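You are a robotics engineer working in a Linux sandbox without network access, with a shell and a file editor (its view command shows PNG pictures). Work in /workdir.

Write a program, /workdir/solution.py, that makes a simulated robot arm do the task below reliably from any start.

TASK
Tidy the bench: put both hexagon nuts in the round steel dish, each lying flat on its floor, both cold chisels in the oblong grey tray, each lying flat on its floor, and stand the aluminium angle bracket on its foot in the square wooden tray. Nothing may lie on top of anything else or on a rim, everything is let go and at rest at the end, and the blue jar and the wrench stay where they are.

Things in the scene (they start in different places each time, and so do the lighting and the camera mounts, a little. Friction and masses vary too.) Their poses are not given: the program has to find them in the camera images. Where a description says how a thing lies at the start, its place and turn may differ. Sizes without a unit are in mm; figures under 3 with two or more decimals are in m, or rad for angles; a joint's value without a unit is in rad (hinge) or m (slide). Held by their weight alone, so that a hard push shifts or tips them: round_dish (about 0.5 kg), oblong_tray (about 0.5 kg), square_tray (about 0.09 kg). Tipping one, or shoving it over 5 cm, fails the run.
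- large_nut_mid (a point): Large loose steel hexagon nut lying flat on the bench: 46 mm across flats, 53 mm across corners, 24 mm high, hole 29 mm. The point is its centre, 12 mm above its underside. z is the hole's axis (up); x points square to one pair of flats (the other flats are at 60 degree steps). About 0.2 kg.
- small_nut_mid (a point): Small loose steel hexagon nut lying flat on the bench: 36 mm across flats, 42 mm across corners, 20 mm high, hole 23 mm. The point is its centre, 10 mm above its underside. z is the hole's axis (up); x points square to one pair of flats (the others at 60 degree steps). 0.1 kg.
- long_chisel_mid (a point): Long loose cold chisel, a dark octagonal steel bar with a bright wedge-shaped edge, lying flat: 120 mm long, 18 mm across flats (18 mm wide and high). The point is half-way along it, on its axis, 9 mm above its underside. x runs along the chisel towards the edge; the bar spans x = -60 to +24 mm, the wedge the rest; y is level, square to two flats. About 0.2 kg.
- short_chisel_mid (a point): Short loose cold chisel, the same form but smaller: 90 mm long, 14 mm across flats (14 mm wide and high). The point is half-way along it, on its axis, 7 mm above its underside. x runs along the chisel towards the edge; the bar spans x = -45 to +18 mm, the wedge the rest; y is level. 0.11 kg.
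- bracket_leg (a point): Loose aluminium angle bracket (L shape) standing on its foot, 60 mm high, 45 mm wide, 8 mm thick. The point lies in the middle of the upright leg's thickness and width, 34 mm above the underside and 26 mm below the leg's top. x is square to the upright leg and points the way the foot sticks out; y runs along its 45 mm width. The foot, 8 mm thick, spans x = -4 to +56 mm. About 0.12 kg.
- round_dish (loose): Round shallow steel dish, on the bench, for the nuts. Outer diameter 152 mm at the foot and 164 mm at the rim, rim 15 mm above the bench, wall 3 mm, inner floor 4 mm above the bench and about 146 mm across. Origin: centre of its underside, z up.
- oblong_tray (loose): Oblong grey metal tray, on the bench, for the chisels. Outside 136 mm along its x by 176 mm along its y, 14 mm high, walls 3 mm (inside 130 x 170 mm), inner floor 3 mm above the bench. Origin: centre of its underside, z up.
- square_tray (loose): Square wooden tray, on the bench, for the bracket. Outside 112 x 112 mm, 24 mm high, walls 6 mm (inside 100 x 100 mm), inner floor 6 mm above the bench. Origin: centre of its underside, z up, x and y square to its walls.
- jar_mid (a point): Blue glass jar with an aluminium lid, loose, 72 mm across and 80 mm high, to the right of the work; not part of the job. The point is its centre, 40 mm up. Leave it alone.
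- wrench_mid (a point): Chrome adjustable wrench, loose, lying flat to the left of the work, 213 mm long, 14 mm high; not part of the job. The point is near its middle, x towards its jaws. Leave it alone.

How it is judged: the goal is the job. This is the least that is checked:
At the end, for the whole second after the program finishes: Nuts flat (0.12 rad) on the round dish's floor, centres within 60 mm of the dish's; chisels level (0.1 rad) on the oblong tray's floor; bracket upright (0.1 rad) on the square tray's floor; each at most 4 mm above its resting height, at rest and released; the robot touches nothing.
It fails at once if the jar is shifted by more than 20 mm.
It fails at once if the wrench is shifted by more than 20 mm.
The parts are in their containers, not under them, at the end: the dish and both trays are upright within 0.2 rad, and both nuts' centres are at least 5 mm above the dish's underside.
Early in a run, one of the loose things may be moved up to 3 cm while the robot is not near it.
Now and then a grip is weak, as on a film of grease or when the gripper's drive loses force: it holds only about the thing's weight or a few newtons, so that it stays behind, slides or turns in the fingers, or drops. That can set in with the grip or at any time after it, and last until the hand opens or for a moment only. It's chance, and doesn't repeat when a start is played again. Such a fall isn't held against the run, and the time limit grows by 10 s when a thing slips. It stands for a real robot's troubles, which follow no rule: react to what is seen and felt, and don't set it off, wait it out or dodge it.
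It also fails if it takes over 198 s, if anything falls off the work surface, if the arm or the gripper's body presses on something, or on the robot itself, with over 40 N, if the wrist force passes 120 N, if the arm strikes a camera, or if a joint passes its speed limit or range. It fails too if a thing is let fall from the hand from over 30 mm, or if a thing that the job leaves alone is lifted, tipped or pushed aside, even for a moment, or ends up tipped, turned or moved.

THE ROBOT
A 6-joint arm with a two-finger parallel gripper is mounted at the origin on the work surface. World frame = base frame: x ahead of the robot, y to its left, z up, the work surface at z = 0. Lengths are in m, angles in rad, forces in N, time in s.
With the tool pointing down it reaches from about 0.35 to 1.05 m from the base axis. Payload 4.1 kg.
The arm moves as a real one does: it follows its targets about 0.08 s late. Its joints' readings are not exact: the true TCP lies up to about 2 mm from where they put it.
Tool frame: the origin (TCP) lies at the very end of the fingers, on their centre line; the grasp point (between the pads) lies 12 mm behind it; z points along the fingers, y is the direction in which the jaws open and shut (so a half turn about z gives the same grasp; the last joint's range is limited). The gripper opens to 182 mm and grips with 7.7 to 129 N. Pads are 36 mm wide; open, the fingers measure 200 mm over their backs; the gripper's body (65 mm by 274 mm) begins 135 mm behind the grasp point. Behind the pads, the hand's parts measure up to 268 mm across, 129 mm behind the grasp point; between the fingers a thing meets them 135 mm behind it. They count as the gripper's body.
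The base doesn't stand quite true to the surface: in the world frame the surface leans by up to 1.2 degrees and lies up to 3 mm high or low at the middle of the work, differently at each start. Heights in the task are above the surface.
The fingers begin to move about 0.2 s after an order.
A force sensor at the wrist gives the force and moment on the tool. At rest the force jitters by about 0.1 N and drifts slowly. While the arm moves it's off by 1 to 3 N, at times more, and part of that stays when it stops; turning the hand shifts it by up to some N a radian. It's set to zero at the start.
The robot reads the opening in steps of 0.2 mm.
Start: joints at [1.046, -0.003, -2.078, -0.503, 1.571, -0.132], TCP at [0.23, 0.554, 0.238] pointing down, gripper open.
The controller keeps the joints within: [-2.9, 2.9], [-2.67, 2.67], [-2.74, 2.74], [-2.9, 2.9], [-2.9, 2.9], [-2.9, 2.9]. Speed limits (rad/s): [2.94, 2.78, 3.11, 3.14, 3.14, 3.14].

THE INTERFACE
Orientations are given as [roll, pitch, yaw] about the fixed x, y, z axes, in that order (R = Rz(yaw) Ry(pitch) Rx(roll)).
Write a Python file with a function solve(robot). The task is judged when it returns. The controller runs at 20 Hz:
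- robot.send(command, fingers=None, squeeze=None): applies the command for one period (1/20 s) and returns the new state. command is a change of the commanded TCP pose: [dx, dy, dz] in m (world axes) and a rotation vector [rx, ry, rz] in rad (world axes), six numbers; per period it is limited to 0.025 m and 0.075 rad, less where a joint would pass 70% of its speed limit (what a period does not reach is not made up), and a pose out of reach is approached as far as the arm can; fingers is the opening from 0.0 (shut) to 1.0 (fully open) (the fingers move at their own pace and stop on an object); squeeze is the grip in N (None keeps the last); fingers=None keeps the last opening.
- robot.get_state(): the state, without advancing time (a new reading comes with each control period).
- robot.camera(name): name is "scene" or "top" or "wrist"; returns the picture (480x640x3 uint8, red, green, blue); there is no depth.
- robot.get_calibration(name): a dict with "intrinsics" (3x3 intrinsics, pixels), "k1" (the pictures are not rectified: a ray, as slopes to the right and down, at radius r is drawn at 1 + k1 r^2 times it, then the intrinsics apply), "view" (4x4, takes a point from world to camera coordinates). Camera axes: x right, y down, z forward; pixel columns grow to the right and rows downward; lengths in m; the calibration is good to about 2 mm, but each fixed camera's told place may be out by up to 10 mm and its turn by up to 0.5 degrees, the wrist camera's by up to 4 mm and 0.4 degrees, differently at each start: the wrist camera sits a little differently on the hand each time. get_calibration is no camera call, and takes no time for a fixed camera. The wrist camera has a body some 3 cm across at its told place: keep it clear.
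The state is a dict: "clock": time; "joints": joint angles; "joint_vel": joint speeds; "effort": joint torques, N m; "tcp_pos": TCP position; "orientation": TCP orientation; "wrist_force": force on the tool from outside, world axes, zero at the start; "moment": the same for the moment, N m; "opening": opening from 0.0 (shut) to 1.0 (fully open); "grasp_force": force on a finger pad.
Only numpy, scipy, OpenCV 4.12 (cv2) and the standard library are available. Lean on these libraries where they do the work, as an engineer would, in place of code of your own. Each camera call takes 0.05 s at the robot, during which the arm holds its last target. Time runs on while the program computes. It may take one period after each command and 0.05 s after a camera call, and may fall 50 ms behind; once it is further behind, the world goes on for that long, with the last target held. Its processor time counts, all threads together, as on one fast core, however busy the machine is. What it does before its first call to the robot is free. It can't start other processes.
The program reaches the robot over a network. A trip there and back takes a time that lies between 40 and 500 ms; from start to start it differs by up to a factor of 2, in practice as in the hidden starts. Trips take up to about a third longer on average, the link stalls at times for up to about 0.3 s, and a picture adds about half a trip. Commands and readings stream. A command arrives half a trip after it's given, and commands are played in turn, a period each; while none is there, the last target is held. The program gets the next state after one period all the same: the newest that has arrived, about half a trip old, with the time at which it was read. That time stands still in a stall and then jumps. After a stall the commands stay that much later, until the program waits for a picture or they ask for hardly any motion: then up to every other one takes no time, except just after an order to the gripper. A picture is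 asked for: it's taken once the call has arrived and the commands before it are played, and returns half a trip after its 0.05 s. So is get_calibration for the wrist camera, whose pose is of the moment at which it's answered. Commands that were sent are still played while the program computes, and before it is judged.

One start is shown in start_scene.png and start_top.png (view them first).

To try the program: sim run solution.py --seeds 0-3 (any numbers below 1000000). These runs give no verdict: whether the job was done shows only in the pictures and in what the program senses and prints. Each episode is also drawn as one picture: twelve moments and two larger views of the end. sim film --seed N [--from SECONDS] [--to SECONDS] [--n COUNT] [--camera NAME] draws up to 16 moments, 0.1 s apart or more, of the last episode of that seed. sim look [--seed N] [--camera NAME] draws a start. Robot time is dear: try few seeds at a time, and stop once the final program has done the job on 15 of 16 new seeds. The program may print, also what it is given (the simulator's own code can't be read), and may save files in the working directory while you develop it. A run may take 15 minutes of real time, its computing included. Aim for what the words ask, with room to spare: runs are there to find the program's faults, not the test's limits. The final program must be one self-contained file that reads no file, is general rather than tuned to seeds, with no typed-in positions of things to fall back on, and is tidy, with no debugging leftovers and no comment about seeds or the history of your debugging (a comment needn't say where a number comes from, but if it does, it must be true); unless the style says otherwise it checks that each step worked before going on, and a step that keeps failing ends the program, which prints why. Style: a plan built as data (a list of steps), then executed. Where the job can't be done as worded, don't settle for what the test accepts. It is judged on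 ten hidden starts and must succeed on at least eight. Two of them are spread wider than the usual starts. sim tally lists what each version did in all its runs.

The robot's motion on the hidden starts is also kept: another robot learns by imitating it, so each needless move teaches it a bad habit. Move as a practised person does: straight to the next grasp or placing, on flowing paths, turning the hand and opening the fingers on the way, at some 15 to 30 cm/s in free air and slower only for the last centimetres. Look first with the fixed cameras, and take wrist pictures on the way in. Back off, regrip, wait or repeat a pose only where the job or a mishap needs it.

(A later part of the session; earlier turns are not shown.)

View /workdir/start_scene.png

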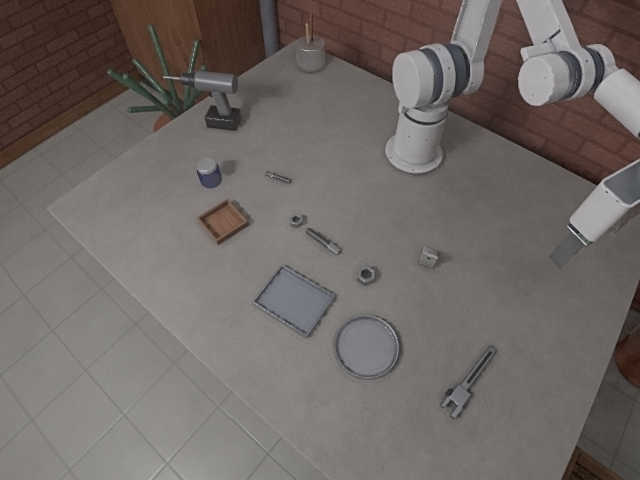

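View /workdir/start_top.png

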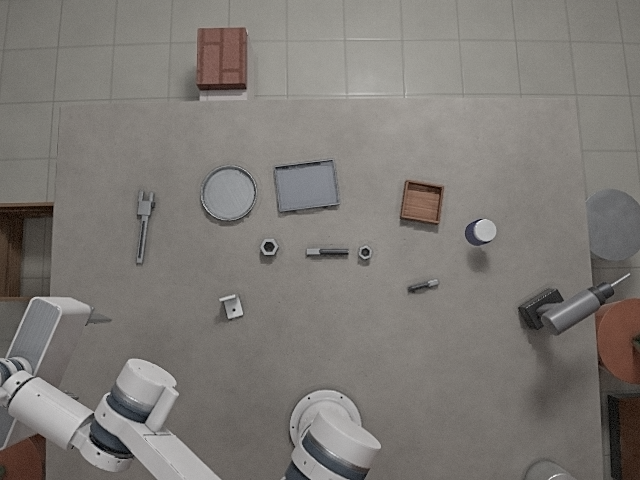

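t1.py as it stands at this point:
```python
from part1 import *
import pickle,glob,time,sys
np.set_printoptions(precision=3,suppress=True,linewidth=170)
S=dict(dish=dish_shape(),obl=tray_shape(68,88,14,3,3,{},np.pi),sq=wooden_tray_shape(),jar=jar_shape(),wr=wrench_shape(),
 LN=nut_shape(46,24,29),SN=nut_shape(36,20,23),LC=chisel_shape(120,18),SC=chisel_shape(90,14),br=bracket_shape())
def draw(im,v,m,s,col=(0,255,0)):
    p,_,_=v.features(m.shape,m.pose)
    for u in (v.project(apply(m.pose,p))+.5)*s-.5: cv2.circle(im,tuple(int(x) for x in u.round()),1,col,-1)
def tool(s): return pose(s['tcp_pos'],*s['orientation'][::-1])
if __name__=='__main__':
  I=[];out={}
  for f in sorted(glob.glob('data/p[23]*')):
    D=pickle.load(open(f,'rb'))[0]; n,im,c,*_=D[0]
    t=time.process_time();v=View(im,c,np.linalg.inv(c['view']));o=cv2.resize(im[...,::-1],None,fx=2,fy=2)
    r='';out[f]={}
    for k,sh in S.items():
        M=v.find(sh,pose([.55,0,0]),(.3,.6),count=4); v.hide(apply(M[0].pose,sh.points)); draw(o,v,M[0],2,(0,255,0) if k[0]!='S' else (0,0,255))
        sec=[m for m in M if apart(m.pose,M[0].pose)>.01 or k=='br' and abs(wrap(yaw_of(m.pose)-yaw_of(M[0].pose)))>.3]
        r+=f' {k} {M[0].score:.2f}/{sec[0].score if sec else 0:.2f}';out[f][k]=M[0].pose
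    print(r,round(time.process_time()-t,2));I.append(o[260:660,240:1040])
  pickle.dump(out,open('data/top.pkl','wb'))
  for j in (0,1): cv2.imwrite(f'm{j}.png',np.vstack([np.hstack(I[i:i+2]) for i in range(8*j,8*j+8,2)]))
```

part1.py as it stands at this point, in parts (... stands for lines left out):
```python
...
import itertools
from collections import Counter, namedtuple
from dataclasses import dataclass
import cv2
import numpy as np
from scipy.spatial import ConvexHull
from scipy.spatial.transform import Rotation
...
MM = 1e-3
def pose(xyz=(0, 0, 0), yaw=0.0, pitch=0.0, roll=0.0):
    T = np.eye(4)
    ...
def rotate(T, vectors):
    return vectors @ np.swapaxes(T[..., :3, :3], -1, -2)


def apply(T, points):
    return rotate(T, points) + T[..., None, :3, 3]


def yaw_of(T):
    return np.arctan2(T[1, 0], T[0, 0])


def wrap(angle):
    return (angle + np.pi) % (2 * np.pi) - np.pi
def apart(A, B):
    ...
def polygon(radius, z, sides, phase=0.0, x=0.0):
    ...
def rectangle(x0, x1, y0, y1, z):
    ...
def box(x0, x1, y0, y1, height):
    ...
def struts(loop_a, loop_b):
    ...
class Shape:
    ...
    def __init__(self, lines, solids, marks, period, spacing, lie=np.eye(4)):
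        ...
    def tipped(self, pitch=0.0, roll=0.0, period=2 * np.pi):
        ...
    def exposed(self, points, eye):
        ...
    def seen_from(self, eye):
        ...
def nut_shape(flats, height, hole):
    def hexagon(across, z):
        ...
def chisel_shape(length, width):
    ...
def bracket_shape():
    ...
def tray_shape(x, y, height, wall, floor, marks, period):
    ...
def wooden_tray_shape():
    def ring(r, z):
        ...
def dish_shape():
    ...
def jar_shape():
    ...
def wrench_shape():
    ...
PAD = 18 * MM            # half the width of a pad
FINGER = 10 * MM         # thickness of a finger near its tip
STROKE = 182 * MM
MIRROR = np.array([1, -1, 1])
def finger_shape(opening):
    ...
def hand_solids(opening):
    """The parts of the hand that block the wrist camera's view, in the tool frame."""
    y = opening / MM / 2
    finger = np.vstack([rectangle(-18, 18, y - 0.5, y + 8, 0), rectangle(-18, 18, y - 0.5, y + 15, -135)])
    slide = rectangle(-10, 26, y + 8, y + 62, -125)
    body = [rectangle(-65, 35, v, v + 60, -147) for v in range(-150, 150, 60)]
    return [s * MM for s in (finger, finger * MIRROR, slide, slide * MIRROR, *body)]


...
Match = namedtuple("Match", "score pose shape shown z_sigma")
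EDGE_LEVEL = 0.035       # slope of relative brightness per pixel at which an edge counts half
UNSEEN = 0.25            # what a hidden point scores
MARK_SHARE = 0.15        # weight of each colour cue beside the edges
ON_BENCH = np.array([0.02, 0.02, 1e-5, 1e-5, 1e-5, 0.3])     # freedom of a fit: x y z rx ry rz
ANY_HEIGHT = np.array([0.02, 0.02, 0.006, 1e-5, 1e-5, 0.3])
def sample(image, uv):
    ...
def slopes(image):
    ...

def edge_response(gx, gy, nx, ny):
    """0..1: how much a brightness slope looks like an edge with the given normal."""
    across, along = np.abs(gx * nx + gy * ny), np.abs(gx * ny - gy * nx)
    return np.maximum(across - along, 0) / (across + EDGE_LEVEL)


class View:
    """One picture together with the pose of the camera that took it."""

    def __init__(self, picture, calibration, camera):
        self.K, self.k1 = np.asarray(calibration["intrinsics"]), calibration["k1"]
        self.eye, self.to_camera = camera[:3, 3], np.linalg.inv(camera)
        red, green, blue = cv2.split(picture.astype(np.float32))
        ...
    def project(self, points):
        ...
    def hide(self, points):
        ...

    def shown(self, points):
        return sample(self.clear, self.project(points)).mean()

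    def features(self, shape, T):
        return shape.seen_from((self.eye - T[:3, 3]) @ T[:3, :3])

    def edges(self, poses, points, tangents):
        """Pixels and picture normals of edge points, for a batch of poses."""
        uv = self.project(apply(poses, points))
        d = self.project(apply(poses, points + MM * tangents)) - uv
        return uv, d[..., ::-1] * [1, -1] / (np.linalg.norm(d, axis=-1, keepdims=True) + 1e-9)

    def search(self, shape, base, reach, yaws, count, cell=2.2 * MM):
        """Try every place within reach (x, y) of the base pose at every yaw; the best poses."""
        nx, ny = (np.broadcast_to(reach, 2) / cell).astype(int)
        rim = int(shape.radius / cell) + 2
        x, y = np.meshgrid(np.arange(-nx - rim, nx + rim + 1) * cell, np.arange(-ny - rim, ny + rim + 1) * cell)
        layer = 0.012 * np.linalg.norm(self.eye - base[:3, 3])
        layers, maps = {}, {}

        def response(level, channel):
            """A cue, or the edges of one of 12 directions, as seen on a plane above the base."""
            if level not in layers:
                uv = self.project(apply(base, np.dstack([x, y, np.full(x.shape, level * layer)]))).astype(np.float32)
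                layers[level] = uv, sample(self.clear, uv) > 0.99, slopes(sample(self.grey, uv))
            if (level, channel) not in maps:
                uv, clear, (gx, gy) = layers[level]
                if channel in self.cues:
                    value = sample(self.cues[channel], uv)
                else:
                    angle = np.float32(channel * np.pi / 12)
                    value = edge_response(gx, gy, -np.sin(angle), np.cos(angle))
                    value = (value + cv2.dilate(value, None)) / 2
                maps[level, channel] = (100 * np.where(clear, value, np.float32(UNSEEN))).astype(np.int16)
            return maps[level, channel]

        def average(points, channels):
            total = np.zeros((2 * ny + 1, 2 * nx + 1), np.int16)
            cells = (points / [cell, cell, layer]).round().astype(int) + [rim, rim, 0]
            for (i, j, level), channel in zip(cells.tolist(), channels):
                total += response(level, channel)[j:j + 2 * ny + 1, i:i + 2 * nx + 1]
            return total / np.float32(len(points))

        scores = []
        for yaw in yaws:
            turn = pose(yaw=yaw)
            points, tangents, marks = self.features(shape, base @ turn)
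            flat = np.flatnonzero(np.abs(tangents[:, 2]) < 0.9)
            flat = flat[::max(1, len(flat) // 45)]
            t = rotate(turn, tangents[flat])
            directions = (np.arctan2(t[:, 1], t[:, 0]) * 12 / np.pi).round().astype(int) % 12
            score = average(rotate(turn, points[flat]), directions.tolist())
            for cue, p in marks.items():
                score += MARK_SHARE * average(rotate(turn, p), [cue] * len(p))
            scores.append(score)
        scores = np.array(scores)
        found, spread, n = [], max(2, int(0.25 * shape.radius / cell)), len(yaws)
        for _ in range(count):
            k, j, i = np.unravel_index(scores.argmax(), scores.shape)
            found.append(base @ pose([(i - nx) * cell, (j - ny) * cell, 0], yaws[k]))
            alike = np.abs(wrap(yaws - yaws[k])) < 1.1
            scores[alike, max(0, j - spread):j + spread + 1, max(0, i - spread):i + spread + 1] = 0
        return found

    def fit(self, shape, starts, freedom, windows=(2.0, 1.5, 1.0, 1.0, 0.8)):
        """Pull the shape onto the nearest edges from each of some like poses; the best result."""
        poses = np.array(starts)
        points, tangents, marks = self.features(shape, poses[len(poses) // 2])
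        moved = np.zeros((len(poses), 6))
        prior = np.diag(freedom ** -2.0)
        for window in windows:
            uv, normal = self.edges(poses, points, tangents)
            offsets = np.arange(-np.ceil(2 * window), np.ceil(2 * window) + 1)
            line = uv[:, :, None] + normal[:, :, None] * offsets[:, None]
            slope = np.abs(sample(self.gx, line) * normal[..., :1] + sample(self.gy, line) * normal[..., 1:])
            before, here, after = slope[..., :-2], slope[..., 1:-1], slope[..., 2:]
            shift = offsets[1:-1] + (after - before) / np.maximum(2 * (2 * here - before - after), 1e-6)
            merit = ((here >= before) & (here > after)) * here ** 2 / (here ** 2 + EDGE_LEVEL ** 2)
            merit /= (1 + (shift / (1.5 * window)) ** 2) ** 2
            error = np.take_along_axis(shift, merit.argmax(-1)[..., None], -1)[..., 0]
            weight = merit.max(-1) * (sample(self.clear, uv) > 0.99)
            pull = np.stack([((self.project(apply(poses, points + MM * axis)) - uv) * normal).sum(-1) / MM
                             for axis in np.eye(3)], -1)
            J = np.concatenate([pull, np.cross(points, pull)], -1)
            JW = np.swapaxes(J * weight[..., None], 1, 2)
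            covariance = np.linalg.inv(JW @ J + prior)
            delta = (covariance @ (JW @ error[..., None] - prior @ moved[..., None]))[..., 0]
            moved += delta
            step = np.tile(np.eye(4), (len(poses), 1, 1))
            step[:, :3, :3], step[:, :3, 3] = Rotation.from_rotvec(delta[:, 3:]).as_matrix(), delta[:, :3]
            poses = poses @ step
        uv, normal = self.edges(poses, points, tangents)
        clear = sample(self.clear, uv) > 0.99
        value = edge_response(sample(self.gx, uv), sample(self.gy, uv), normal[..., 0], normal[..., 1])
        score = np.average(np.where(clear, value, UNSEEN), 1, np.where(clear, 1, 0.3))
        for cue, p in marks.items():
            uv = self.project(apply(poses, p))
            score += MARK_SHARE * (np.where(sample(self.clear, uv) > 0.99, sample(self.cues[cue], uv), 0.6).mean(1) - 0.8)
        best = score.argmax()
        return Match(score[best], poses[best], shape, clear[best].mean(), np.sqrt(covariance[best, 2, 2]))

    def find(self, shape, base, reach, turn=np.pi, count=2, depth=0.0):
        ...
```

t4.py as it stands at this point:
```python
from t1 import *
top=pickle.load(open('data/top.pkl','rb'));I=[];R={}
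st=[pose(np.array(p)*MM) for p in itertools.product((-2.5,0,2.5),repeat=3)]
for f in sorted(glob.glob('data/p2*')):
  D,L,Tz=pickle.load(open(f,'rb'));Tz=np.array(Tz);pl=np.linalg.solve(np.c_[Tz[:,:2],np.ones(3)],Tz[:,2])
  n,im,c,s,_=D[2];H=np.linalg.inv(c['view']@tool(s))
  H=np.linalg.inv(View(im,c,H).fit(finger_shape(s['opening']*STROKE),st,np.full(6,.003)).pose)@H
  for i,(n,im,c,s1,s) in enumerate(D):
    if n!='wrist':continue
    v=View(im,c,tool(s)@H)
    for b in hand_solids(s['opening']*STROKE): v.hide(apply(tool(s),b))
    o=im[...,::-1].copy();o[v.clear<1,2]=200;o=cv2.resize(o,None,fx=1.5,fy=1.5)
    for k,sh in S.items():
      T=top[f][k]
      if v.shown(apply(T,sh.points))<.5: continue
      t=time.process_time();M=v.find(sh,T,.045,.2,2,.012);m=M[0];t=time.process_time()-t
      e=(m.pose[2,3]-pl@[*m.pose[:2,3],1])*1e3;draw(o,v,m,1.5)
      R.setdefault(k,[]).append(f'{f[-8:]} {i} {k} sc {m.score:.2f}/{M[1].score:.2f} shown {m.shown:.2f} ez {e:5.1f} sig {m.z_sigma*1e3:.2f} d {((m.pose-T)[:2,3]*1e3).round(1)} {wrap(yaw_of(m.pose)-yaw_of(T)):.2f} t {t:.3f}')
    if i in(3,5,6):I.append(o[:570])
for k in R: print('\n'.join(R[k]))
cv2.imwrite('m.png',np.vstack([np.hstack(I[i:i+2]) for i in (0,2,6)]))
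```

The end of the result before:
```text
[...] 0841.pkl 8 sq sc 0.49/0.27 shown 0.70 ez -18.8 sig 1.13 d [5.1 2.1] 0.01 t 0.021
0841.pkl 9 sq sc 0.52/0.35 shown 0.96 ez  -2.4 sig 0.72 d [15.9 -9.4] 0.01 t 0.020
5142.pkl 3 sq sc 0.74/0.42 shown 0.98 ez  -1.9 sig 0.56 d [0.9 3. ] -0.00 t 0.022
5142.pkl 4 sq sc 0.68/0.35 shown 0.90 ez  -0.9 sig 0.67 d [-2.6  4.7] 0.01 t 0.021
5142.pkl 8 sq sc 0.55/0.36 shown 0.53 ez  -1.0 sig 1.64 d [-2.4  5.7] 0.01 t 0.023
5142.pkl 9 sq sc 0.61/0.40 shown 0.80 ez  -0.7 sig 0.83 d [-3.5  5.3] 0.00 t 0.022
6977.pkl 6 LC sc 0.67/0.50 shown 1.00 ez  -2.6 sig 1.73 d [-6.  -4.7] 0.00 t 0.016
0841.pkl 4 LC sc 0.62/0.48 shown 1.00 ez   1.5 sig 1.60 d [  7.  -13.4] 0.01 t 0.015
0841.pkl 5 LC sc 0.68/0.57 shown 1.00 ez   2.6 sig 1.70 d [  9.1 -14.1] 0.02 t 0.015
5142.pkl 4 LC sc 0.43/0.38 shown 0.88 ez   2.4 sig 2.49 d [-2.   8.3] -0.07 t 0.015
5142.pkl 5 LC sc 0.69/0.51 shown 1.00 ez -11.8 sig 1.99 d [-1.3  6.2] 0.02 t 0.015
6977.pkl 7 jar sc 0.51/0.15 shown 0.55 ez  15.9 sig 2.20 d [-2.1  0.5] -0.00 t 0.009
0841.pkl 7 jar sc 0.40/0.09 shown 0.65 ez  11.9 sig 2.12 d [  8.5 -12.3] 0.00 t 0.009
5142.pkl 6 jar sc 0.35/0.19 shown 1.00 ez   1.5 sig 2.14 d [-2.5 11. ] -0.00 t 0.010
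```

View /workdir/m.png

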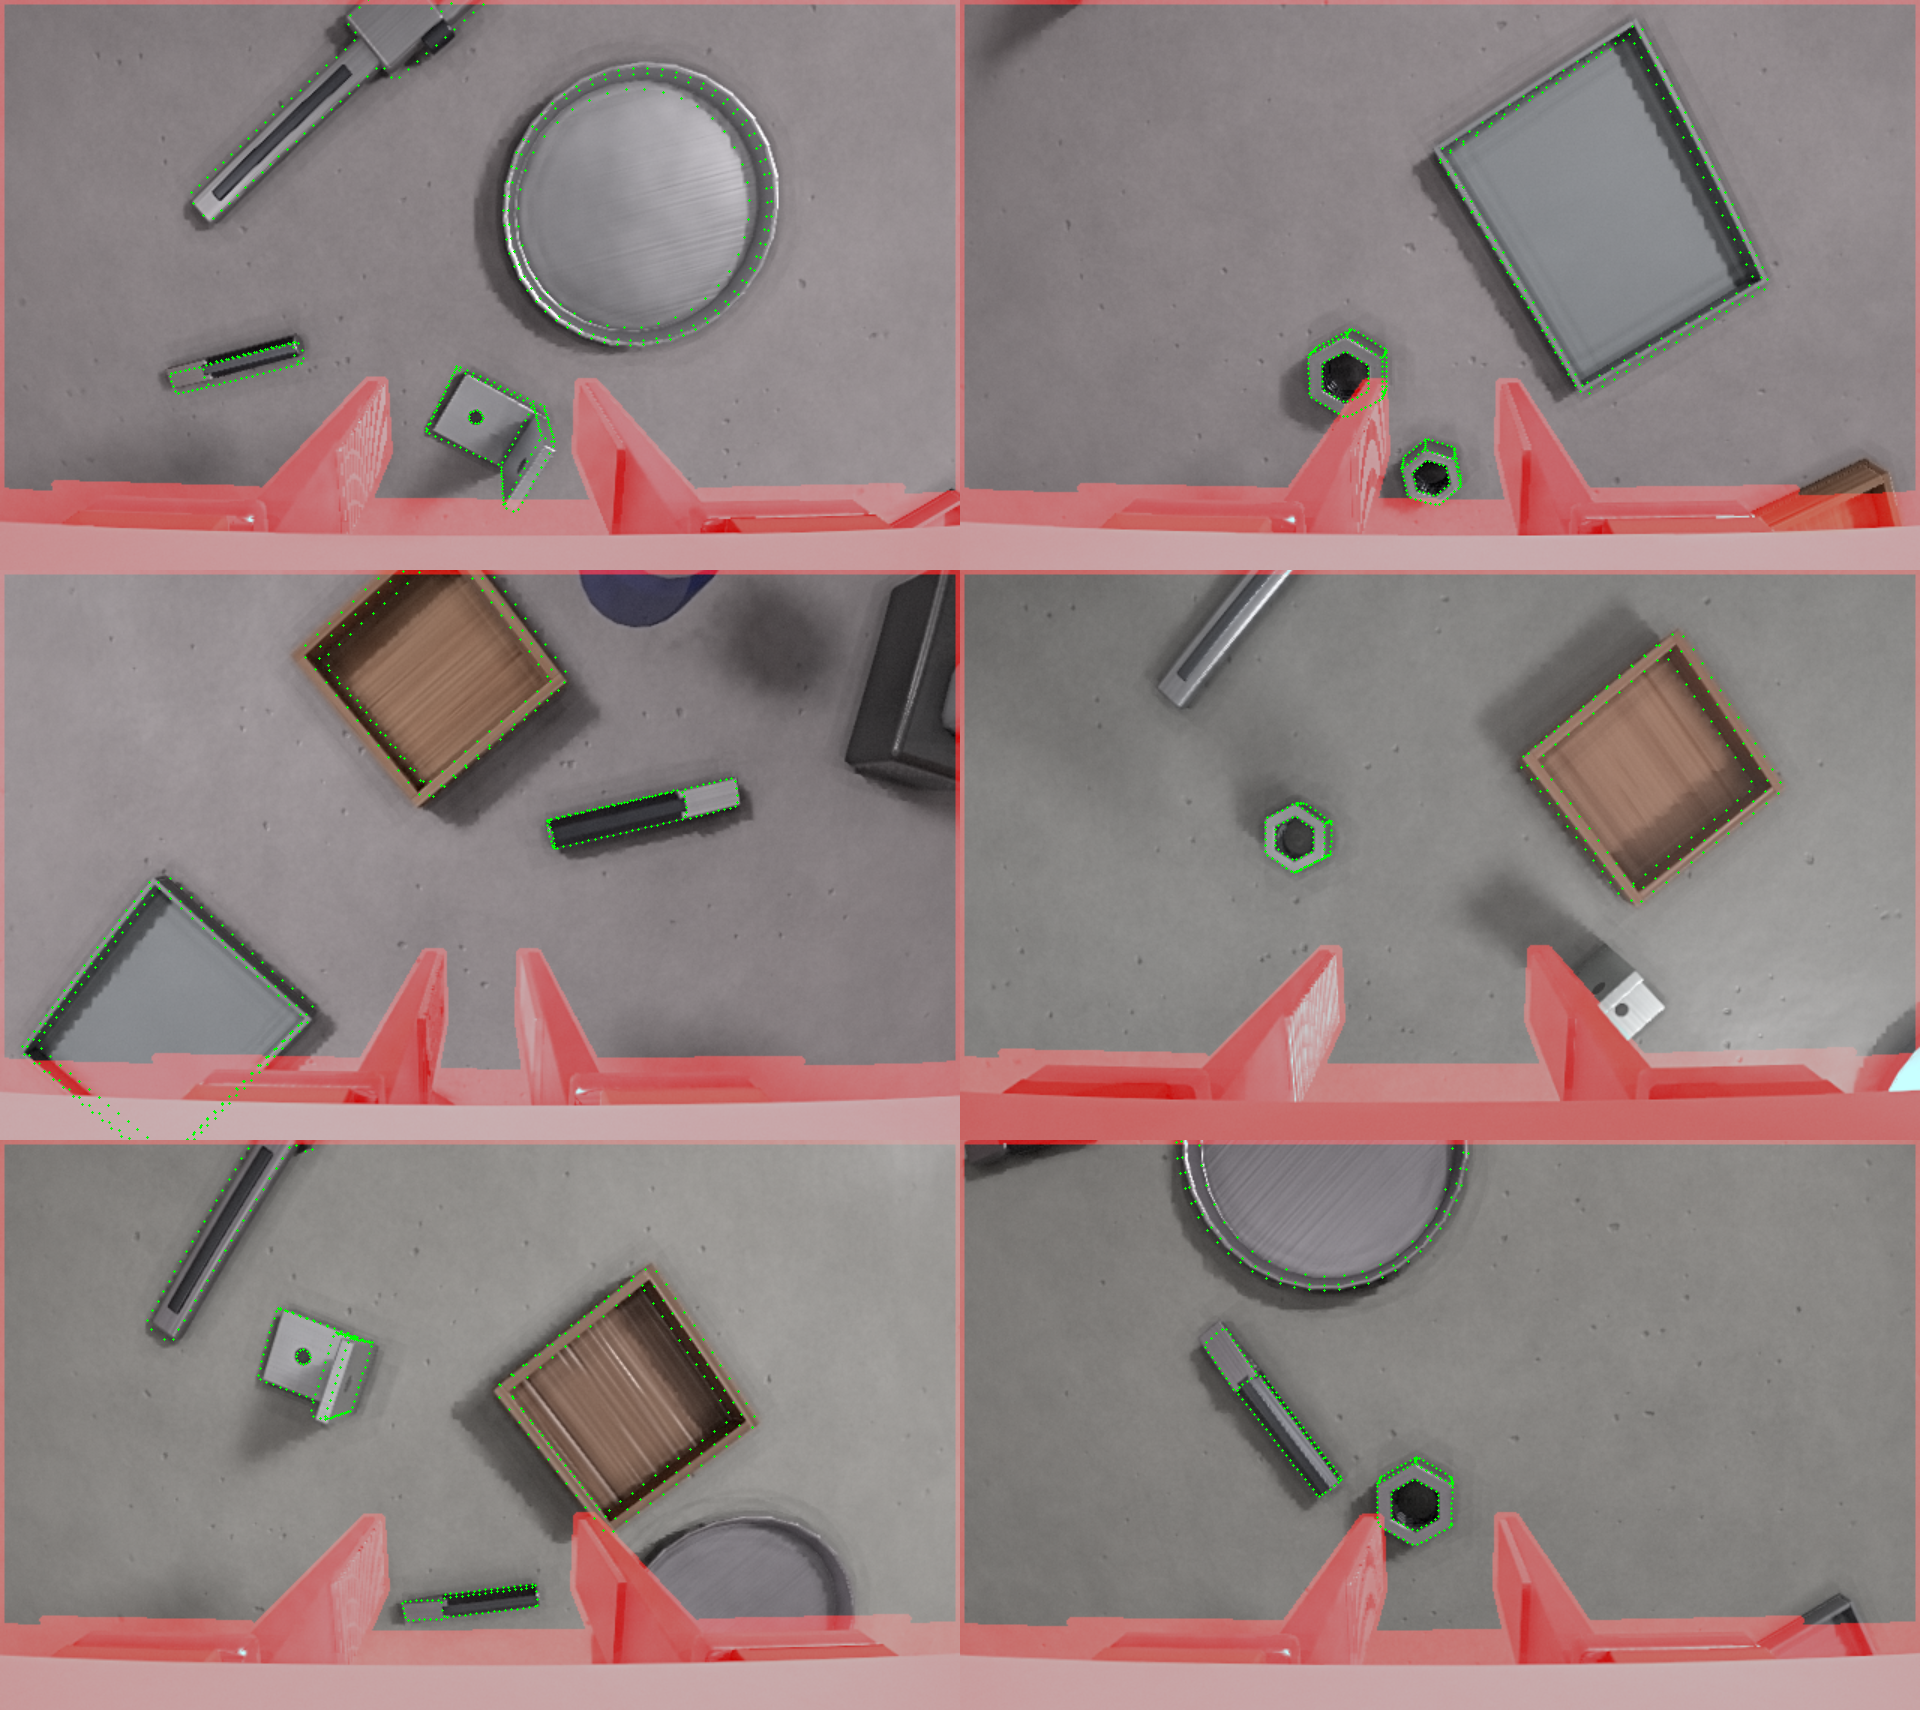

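```bash
cd /workdir; python3 - <<'E'
s=open('part1.py').read()
a=s.index('    def edges(self')
b=s.index('    def search(self')
s=s[:a]+s[b:]
a=s.index('    def fit(self')
s=s[:a]+'''    def across_edges(self, T, points, tangents, offsets):
        """Brightness slopes at pixel offsets across each edge, and how the pose moves the edge."""
        uv, ahead, *nudged = self.project(apply(T, np.array(
            [points, points + MM * tangents, *(points + MM * axis for axis in np.eye(3))])))
        d = ahead - uv
        normal = d[:, ::-1] * [1, -1] / (np.linalg.norm(d, axis=1, keepdims=True) + 1e-9)
        line = uv[:, None] + normal[:, None] * offsets[:, None]
        gx, gy = sample(self.gx, line), sample(self.gy, line)
        pull = ((nudged - uv) * normal).sum(-1).T / MM
        return Edges(np.abs(gx * normal[:, :1] + gy * normal[:, 1:]),
                     edge_response(gx, gy, normal[:, :1], normal[:, 1:]),
                     np.hstack([pull, np.cross(points, pull)]), sample(self.clear, uv) > 0.99)

    def snap(self, T, points, tangents, freedom):
        """Pull the points onto the nearest edges; the pose and the uncertainty of its height."""
        offsets, moved, prior = np.arange(-3.0, 4.0), np.zeros(6), np.diag(np.maximum(freedom, 1e-6) ** -2)
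        for _ in range(4):
            edges = self.across_edges(T, points, tangents, offsets)
            before, here, after = edges.slope[:, :-2], edges.slope[:, 1:-1], edges.slope[:, 2:]
            shift = offsets[1:-1] + (after - before) / np.maximum(2 * (2 * here - before - after), 1e-6)
            merit = ((here >= before) & (here > after)) * edges.response[:, 1:-1] / (1 + shift ** 2) ** 2
            error = shift[np.arange(len(points)), merit.argmax(1)]
            weighted = edges.jacobian.T * (merit.max(1) * edges.clear)
            covariance = np.linalg.inv(weighted @ edges.jacobian + prior)
            delta = covariance @ (weighted @ error - prior @ moved)
            T, moved = nudge(T, delta), moved + delta
        return T, np.sqrt(covariance[2, 2])

    def fit(self, shape, start, trials, freedom):
        """Score small changes of the start pose all at once, then polish the best few."""
        points, tangents, marks = self.features(shape, start)
        reach = 32
        edges = self.across_edges(start, points, tangents, np.arange(-reach, reach + 1) / 2)
        profile = crests(edges) * edges.clear[:, None]
        index = (trials.astype(np.float32) @ (2 * edges.jacobian.T).astype(np.float32) + (reach + 0.5))
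        index = index.clip(0, 2 * reach).astype(np.int32) + np.arange(len(points), dtype=np.int32) * profile.shape[1]
        votes = profile.ravel().take(index).sum(1)
        matches = []
        for _ in range(3):
            best = votes.argmax()
            T, z_sigma = self.snap(nudge(start, trials[best]), points, tangents, freedom)
            final = self.across_edges(T, points, tangents, np.arange(-2, 3) / 2)
            score = np.average(np.where(final.clear, crests(final)[:, 2], UNSEEN), weights=0.3 + 0.7 * final.clear)
            for cue, p in marks.items():
                uv = self.project(apply(T, p))
                value = np.where(sample(self.clear, uv) > 0.99, sample(self.cues[cue], uv), 0.6)
                score += MARK_SHARE * (value.mean() - 0.8)
            matches.append(Match(score, T, shape, final.clear.mean(), z_sigma))
            votes[np.abs(index[:, ::8] - index[best, ::8]).max(1) < 4] = 0
        return max(matches, key=lambda m: m.score)

    def find(self, shape, base, reach, turn=np.pi, count=2, depth=0.0):
        """Matches near the base pose, best first. With a depth, their height is fitted too."""
        span = min(turn, shape.period / 2)
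        yaws = np.linspace(-span, span, 1 + 2 * int(np.ceil(span * shape.radius / (5 * MM))))
        pixel = max(np.linalg.norm(self.eye - base[:3, 3]) / self.K[0, 0], 0.9 * MM)
        sideways = spread(4 * MM, min(pixel, 2 * MM))
        turns = spread(2.5 * MM, 1.3 * MM) / shape.radius if shape.period else [0]
        rises = spread(depth, 0.3 * MM / shape.radius)
        grid = combinations(sideways, sideways, rises, [0], [0], turns)
        freedom = np.array([0.01, 0.01, 0.01 * (depth > 0), 0, 0, 0.2 * (shape.period > 0)])
        matches = []
        for T in self.search(shape, base, reach, yaws, count, max(pixel, 2.2 * MM)):
            ray = (self.eye - T[:3, 3]) @ T[:3, :3] - [0, 0, shape.height / 2]
            trials = grid + np.outer(grid[:, 2], [*ray[:2] / ray[2], 0, 0, 0, 0])
            matches.append(self.fit(shape, T, trials, freedom))
        return sorted(matches, key=lambda m: -m.score)

'''
s=s.replace("cell=2.2 * MM):","cell):").replace("found, spread, n = [], max(2, int(0.25 * shape.radius / cell)), len(yaws)","found, near = [], max(2, int(0.15 * shape.radius / cell))").replace("j - spread):j + spread + 1, max(0, i - spread):i + spread + 1","j - near):j + near + 1, max(0, i - near):i + near + 1")
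s=s.replace('''def yaw_of''','''def nudge(T, delta):
    """T moved by a shift and a rotation vector in its own frame."""
    step = np.eye(4)
    step[:3, :3], step[:3, 3] = cv2.Rodrigues(delta[3:])[0], delta[:3]
    return T @ step


def spread(limit, step):
    """Values from -limit to +limit, zero among them, at most a step apart."""
    return np.linspace(-limit, limit, 1 + 2 * int(np.ceil(limit / step)))


def combinations(*values):
    return np.stack(np.meshgrid(*values), -1).reshape(-1, len(values)).astype(float)


def yaw_of''')
s=s.replace('''class View''','''def crests(edges):
    """The edge response, thinned to the crest of each edge (samples half a pixel apart)."""
    peak = cv2.dilate(edges.slope, np.ones((1, 5), np.uint8)) + 1e-6
    return (edges.response * (edges.slope / peak) ** 2).astype(np.float32)


class View''')
s=s.replace('''z_sigma")
''','''z_sigma")
Edges = namedtuple("Edges", "slope response jacobian clear")
''')
import re
s=re.sub(r"ON_BENCH = .*\nANY_HEIGHT = .*\n","",s)
s=s.replace("rectangle(-65, 35, v","rectangle(-65, 29, v").replace("rectangle(-10, 26, y + 8, y + 62","rectangle(-10, 22, y + 8, y + 60")
open('part1.py','w').write(s)
s=open('t4.py').read()
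s=s.replace("st=[pose(np.array(p)*MM) for p in itertools.product((-2.5,0,2.5),repeat=3)]","st=combinations(*[spread(.005,.0007)]*2,spread(.004,.0015),[0],[0],[0])").replace("STROKE),st","STROKE),np.eye(4),st")
s=s.replace("T=top[f][k]","T=top[f][k]; T=pose(T[:3,3],0,-pl[0],pl[1])@pose(yaw=yaw_of(T))").replace("if v.shown(apply(T,sh.points))<.5","if k in('wr','jar') or v.shown(apply(T,sh.points))<.55")
open('t4.py','w').write(s)
E
export OMP_NUM_THREADS=1; python3 t1.py; python3 t4.py
cat > t5.py <<'E'
exec(open('t4.py').read().replace("      e=(m.pose","""      if k in ('br','LC','wr') and m.shown>.85:
        x,y=np.meshgrid(np.arange(-120,120,.25)*MM,np.arange(-35,35,.25)*MM)
        T0=T.copy();T0[2,3]=pl@[*T[:2,3],1];m0=v.find(sh,T0,.045,.2,3)[0]
        r=cv2.remap(im[...,::-1].copy(),v.project(apply(m0.pose,np.dstack([x,y,x*0+dict(br=.008,LC=.014,wr=.012)[k]]))).astype(np.float32),None,cv2.INTER_CUBIC);r[20::40,::40]=(0,255,255);r[21::40,::40]=(0,255,255);RR.append(r)
      e=(m.pose""").replace("I=[];","I=[];RR=[];").replace("k in('wr','jar') or","").replace("print(","("))
cv2.imwrite('m2.png',np.hstack([np.vstack(RR[:6]),np.vstack(RR[-6:])]))
E
python3 t5.py
```

View /workdir/m2.png

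```text
 dish 0.37/0.28 obl 0.33/0.32 sq 0.50/0.31 jar 0.40/0.00 wr 0.43/0.34 LN 0.46/0.26 SN 0.40/0.22 LC 0.52/0.48 SC 0.63/0.51 br 0.42/0.31 0.96
 dish 0.36/0.33 obl 0.43/0.39 sq 0.45/0.00 jar 0.21/0.21 wr 0.59/0.47 LN 0.56/0.26 SN 0.51/0.18 LC 0.51/0.48 SC 0.46/0.42 br 0.52/0.30 0.92
 dish 0.45/0.29 obl 0.38/0.35 sq 0.44/0.26 jar 0.37/0.17 wr 0.37/0.35 LN 0.48/0.21 SN 0.46/0.20 LC 0.52/0.47 SC 0.50/0.44 br 0.41/0.30 0.87
 dish 0.40/0.32 obl 0.41/0.40 sq 0.48/0.36 jar 0.25/0.23 wr 0.55/0.42 LN 0.51/0.22 SN 0.39/0.17 LC 0.55/0.48 SC 0.59/0.41 br 0.38/0.36 0.9
 dish 0.41/0.27 obl 0.38/0.38 sq 0.44/0.27 jar 0.35/0.21 wr 0.60/0.46 LN 0.55/0.18 SN 0.47/0.15 LC 0.56/0.47 SC 0.59/0.51 br 0.43/0.42 0.87
 dish 0.45/0.31 obl 0.43/0.36 sq 0.54/0.34 jar 0.33/0.10 wr 0.55/0.44 LN 0.53/0.25 SN 0.46/0.19 LC 0.68/0.58 SC 0.40/0.39 br 0.35/0.24 0.88
 dish 0.41/0.31 obl 0.44/0.38 sq 0.48/0.32 jar 0.39/0.00 wr 0.44/0.38 LN 0.61/0.17 SN 0.46/0.15 LC 0.61/0.53 SC 0.52/0.37 br 0.42/0.33 0.86
 dish 0.40/0.28 obl 0.45/0.43 sq 0.47/0.28 jar 0.36/0.16 wr 0.50/0.39 LN 0.50/0.23 SN 0.51/0.22 LC 0.47/0.40 SC 0.55/0.50 br 0.41/0.29 0.87
 dish 0.35/0.30 obl 0.34/0.33 sq 0.42/0.32 jar 0.37/0.09 wr 0.42/0.39 LN 0.55/0.22 SN 0.41/0.21 LC 0.47/0.40 SC 0.46/0.00 br 0.47/0.35 0.88
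 dish 0.39/0.31 obl 0.41/0.31 sq 0.52/0.32 jar 0.22/0.00 wr 0.46/0.29 LN 0.61/0.19 SN 0.56/0.21 LC 0.42/0.41 SC 0.57/0.45 br 0.33/0.30 0.85
 dish 0.39/0.28 obl 0.35/0.32 sq 0.47/0.35 jar 0.32/0.19 wr 0.38/0.33 LN 0.41/0.20 SN 0.43/0.17 LC 0.52/0.45 SC 0.57/0.50 br 0.40/0.39 0.85
 dish 0.38/0.26 obl 0.36/0.33 sq 0.36/0.29 jar 0.36/0.17 wr 0.54/0.44 LN 0.57/0.21 SN 0.49/0.17 LC 0.55/0.37 SC 0.61/0.00 br 0.43/0.38 0.82
 dish 0.37/0.27 obl 0.43/0.37 sq 0.50/0.36 jar 0.36/0.21 wr 0.48/0.42 LN 0.63/0.20 SN 0.54/0.00 LC 0.43/0.39 SC 0.38/0.31 br 0.39/0.37 0.83
 dish 0.38/0.30 obl 0.37/0.34 sq 0.41/0.27 jar 0.25/0.12 wr 0.47/0.39 LN 0.62/0.19 SN 0.50/0.18 LC 0.44/0.37 SC 0.36/0.33 br 0.45/0.37 0.82
 dish 0.37/0.32 obl 0.38/0.33 sq 0.35/0.27 jar 0.37/0.10 wr 0.35/0.34 LN 0.59/0.21 SN 0.46/0.13 LC 0.61/0.55 SC 0.50/0.44 br 0.23/0.23 0.82
 dish 0.38/0.29 obl 0.42/0.40 sq 0.43/0.31 jar 0.30/0.21 wr 0.54/0.42 LN 0.50/0.23 SN 0.49/0.17 LC 0.50/0.40 SC 0.53/0.43 br 0.47/0.45 0.77
6977.pkl 3 dish sc 0.50/0.25 shown 1.00 ez  -0.8 sig 0.42 d [-3.  -6.2] -0.00 t 0.015
6977.pkl 4 dish sc 0.38/0.25 shown 1.00 ez  -6.3 sig 0.58 d [-5.9 -3.8] 0.00 t 0.015
6977.pkl 8 dish sc 0.40/0.29 shown 0.59 ez  -6.4 sig 1.32 d [-6.8 -1.4] -0.00 t 0.014
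6977.pkl 9 dish sc 0.44/0.25 shown 0.88 ez  -5.3 sig 0.53 d [-6.7 -3. ] -0.00 t 0.013
0841.pkl 5 dish sc 0.44/0.25 shown 0.74 ez  -0.9 sig 0.68 d [ 12.5 -16.5] -0.00 t 0.014
0841.pkl 7 dish sc 0.46/0.26 shown 1.00 ez  -3.5 sig 0.51 d [  9.3 -16. ] -0.00 t 0.016
0841.pkl 8 dish sc 0.48/0.25 shown 1.00 ez  -1.1 sig 0.44 d [ 10.4 -14.9] 0.00 t 0.014
0841.pkl 9 dish sc 0.41/0.22 shown 0.59 ez  -0.7 sig 1.15 d [ 10.3 -16. ] 0.00 t 0.014
5142.pkl 4 dish sc 0.44/0.27 shown 0.94 ez  -3.2 sig 0.49 d [1.4 5.8] -0.00 t 0.017
5142.pkl 8 dish sc 0.36/0.28 shown 0.51 ez  -0.7 sig 1.32 d [1.8 7.1] 0.00 t 0.015
6977.pkl 3 SC sc 0.52/0.51 shown 1.00 ez -18.0 sig 4.46 d [-10.7  -5.7] 0.01 t 0.014
0841.pkl 4 SC sc 0.33/0.27 shown 1.00 ez  -2.6 sig 4.16 d [ 31.7 -30.5] 0.05 t 0.017
5142.pkl 3 SC sc 0.53/0.36 shown 1.00 ez   1.0 sig 3.03 d [3.6 5.9] 0.01 t 0.015
6977.pkl 3 br sc 0.42/0.36 shown 1.00 ez  -1.5 sig 1.73 d [-4.8 -4.6] 0.02 t 0.019
0841.pkl 4 br sc 0.59/0.48 shown 1.00 ez  -9.5 sig 1.37 d [ 4.5 -7.2] 0.00 t 0.016
0841.pkl 8 br sc 0.45/0.45 shown 0.68 ez  -2.3 sig 2.27 d [ 4.7 -9.2] -0.01 t 0.017
0841.pkl 9 br sc 0.44/0.36 shown 0.73 ez  -1.4 sig 2.88 d [  4.9 -11. ] 0.00 t 0.016
5142.pkl 2 br sc 0.47/0.47 shown 1.00 ez  -2.0 sig 2.64 d [2.4 6.3] -0.00 t 0.017
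5142.pkl 3 br sc 0.43/0.41 shown 1.00 ez -12.6 sig 1.96 d [-0.8  7.9] 0.01 t 0.020
6977.pkl 4 LN sc 0.62/0.36 shown 1.00 ez  -3.3 sig 1.81 d [-8.7 -4.8] -0.04 t 0.014
6977.pkl 5 LN sc 0.53/0.53 shown 0.76 ez  -3.1 sig 2.47 d [-5.7 -4.3] -0.04 t 0.017
0841.pkl 6 LN sc 0.53/0.50 shown 1.00 ez  -3.7 sig 1.98 d [ -3.9 -32.6] -0.02 t 0.017
5142.pkl 4 LN sc 0.60/0.52 shown 1.00 ez  -5.1 sig 1.88 d [-22.5   5.6] 0.02 t 0.015
5142.pkl 5 LN sc 0.54/0.31 shown 0.97 ez  -4.8 sig 1.98 d [-19.    5.4] -0.00 t 0.019
6977.pkl 4 SN sc 0.64/0.35 shown 1.00 ez  -6.3 sig 2.50 d [-10.7  -8.5] -0.12 t 0.012
6977.pkl 5 SN sc 0.57/0.31 shown 1.00 ez  -2.8 sig 2.78 d [-6.2 -6.3] -0.10 t 0.014
0841.pkl 2 SN sc 0.66/0.29 shown 0.92 ez  -1.3 sig 4.53 d [  8.2 -11.9] 0.01 t 0.015
0841.pkl 3 SN sc 0.68/0.36 shown 1.00 ez  -5.1 sig 2.34 d [  5.5 -11.1] 0.01 t 0.015
5142.pkl 6 SN sc 0.45/0.26 shown 0.69 ez  -8.3 sig 3.95 d [-2.7  8. ] 0.03 t 0.014
6977.pkl 5 obl sc 0.62/0.34 shown 1.00 ez   0.4 sig 0.37 d [ 3.2 18.1] 0.01 t 0.041
6977.pkl 6 obl sc 0.54/0.34 shown 0.66 ez  -3.0 sig 0.76 d [ 1.3 19.6] 0.01 t 0.026
6977.pkl 7 obl sc 0.49/0.39 shown 0.62 ez  -2.8 sig 0.69 d [ 0.9 15.3] 0.01 t 0.026
6977.pkl 8 obl sc 0.54/0.22 shown 0.91 ez   0.4 sig 0.46 d [-1.8 20.3] 0.01 t 0.032
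0841.pkl 5 obl sc 0.51/0.34 shown 0.66 ez   3.2 sig 0.69 d [ 12.6 -29.9] -0.01 t 0.030
0841.pkl 6 obl sc 0.60/0.36 shown 0.98 ez  -0.9 sig 0.38 d [  9.4 -29.6] -0.01 t 0.035
0841.pkl 7 obl sc 0.57/0.42 shown 0.88 ez   1.0 sig 0.45 d [ 10.3 -32. ] -0.01 t 0.030
0841.pkl 8 obl sc 0.53/0.41 shown 0.61 ez  -6.8 sig 0.83 d [  8.3 -33.2] -0.01 t 0.034
5142.pkl 6 obl sc 0.57/0.31 shown 0.73 ez  -1.5 sig 0.46 d [-1.6  6.8] -0.01 t 0.036
5142.pkl 7 obl sc 0.50/0.40 shown 1.00 ez   0.8 sig 0.45 d [-2.   3.3] -0.01 t 0.031
6977.pkl 6 sq sc 0.52/0.24 shown 0.85 ez  -0.8 sig 0.74 d [-6.  -3.9] 0.01 t 0.033
6977.pkl 7 sq sc 0.57/0.38 shown 1.00 ez   2.5 sig 0.75 d [-5.8 -8. ] 0.00 t 0.022
0841.pkl 3 sq sc 0.57/0.19 shown 1.00 ez   1.2 sig 0.69 d [ 13.8 -10.1] 0.01 t 0.030
0841.pkl 4 sq sc 0.48/0.36 shown 0.96 ez  -0.4 sig 0.82 d [11.2 -9.9] 0.01 t 0.023
0841.pkl 8 sq sc 0.38/0.37 shown 0.64 ez  -0.4 sig 1.39 d [11.9 -7.9] 0.00 t 0.028
0841.pkl 9 sq sc 0.51/0.43 shown 0.93 ez  -2.7 sig 0.80 d [ 5.1 -9.5] 0.01 t 0.030
5142.pkl 3 sq sc 0.57/0.33 shown 0.98 ez  -2.4 sig 0.67 d [1.3 4. ] -0.01 t 0.025
5142.pkl 4 sq sc 0.66/0.40 shown 0.96 ez  -2.2 sig 0.70 d [-2.1  6.8] -0.01 t 0.024
5142.pkl 8 sq sc 0.54/0.32 shown 0.74 ez  -3.0 sig 1.05 d [-2.   8.6] -0.01 t 0.028
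5142.pkl 9 sq sc 0.52/0.41 shown 0.85 ez  -2.3 sig 0.89 d [-3.   6.7] -0.00 t 0.027
6977.pkl 6 LC sc 0.62/0.49 shown 1.00 ez -13.2 sig 2.63 d [-6.4 -4.4] 0.01 t 0.022
0841.pkl 4 LC sc 0.50/0.44 shown 1.00 ez   3.0 sig 1.65 d [  7.2 -13.9] 0.02 t 0.018
0841.pkl 5 LC sc 0.62/0.60 shown 1.00 ez -10.3 sig 2.74 d [  8.4 -13.1] 0.02 t 0.017
5142.pkl 4 LC sc 0.51/0.38 shown 0.88 ez  12.8 sig 2.41 d [ 3.9 12.4] 0.01 t 0.021
5142.pkl 5 LC sc 0.63/0.54 shown 1.00 ez -11.4 sig 2.65 d [-1.   6.2] 0.02 t 0.020
```

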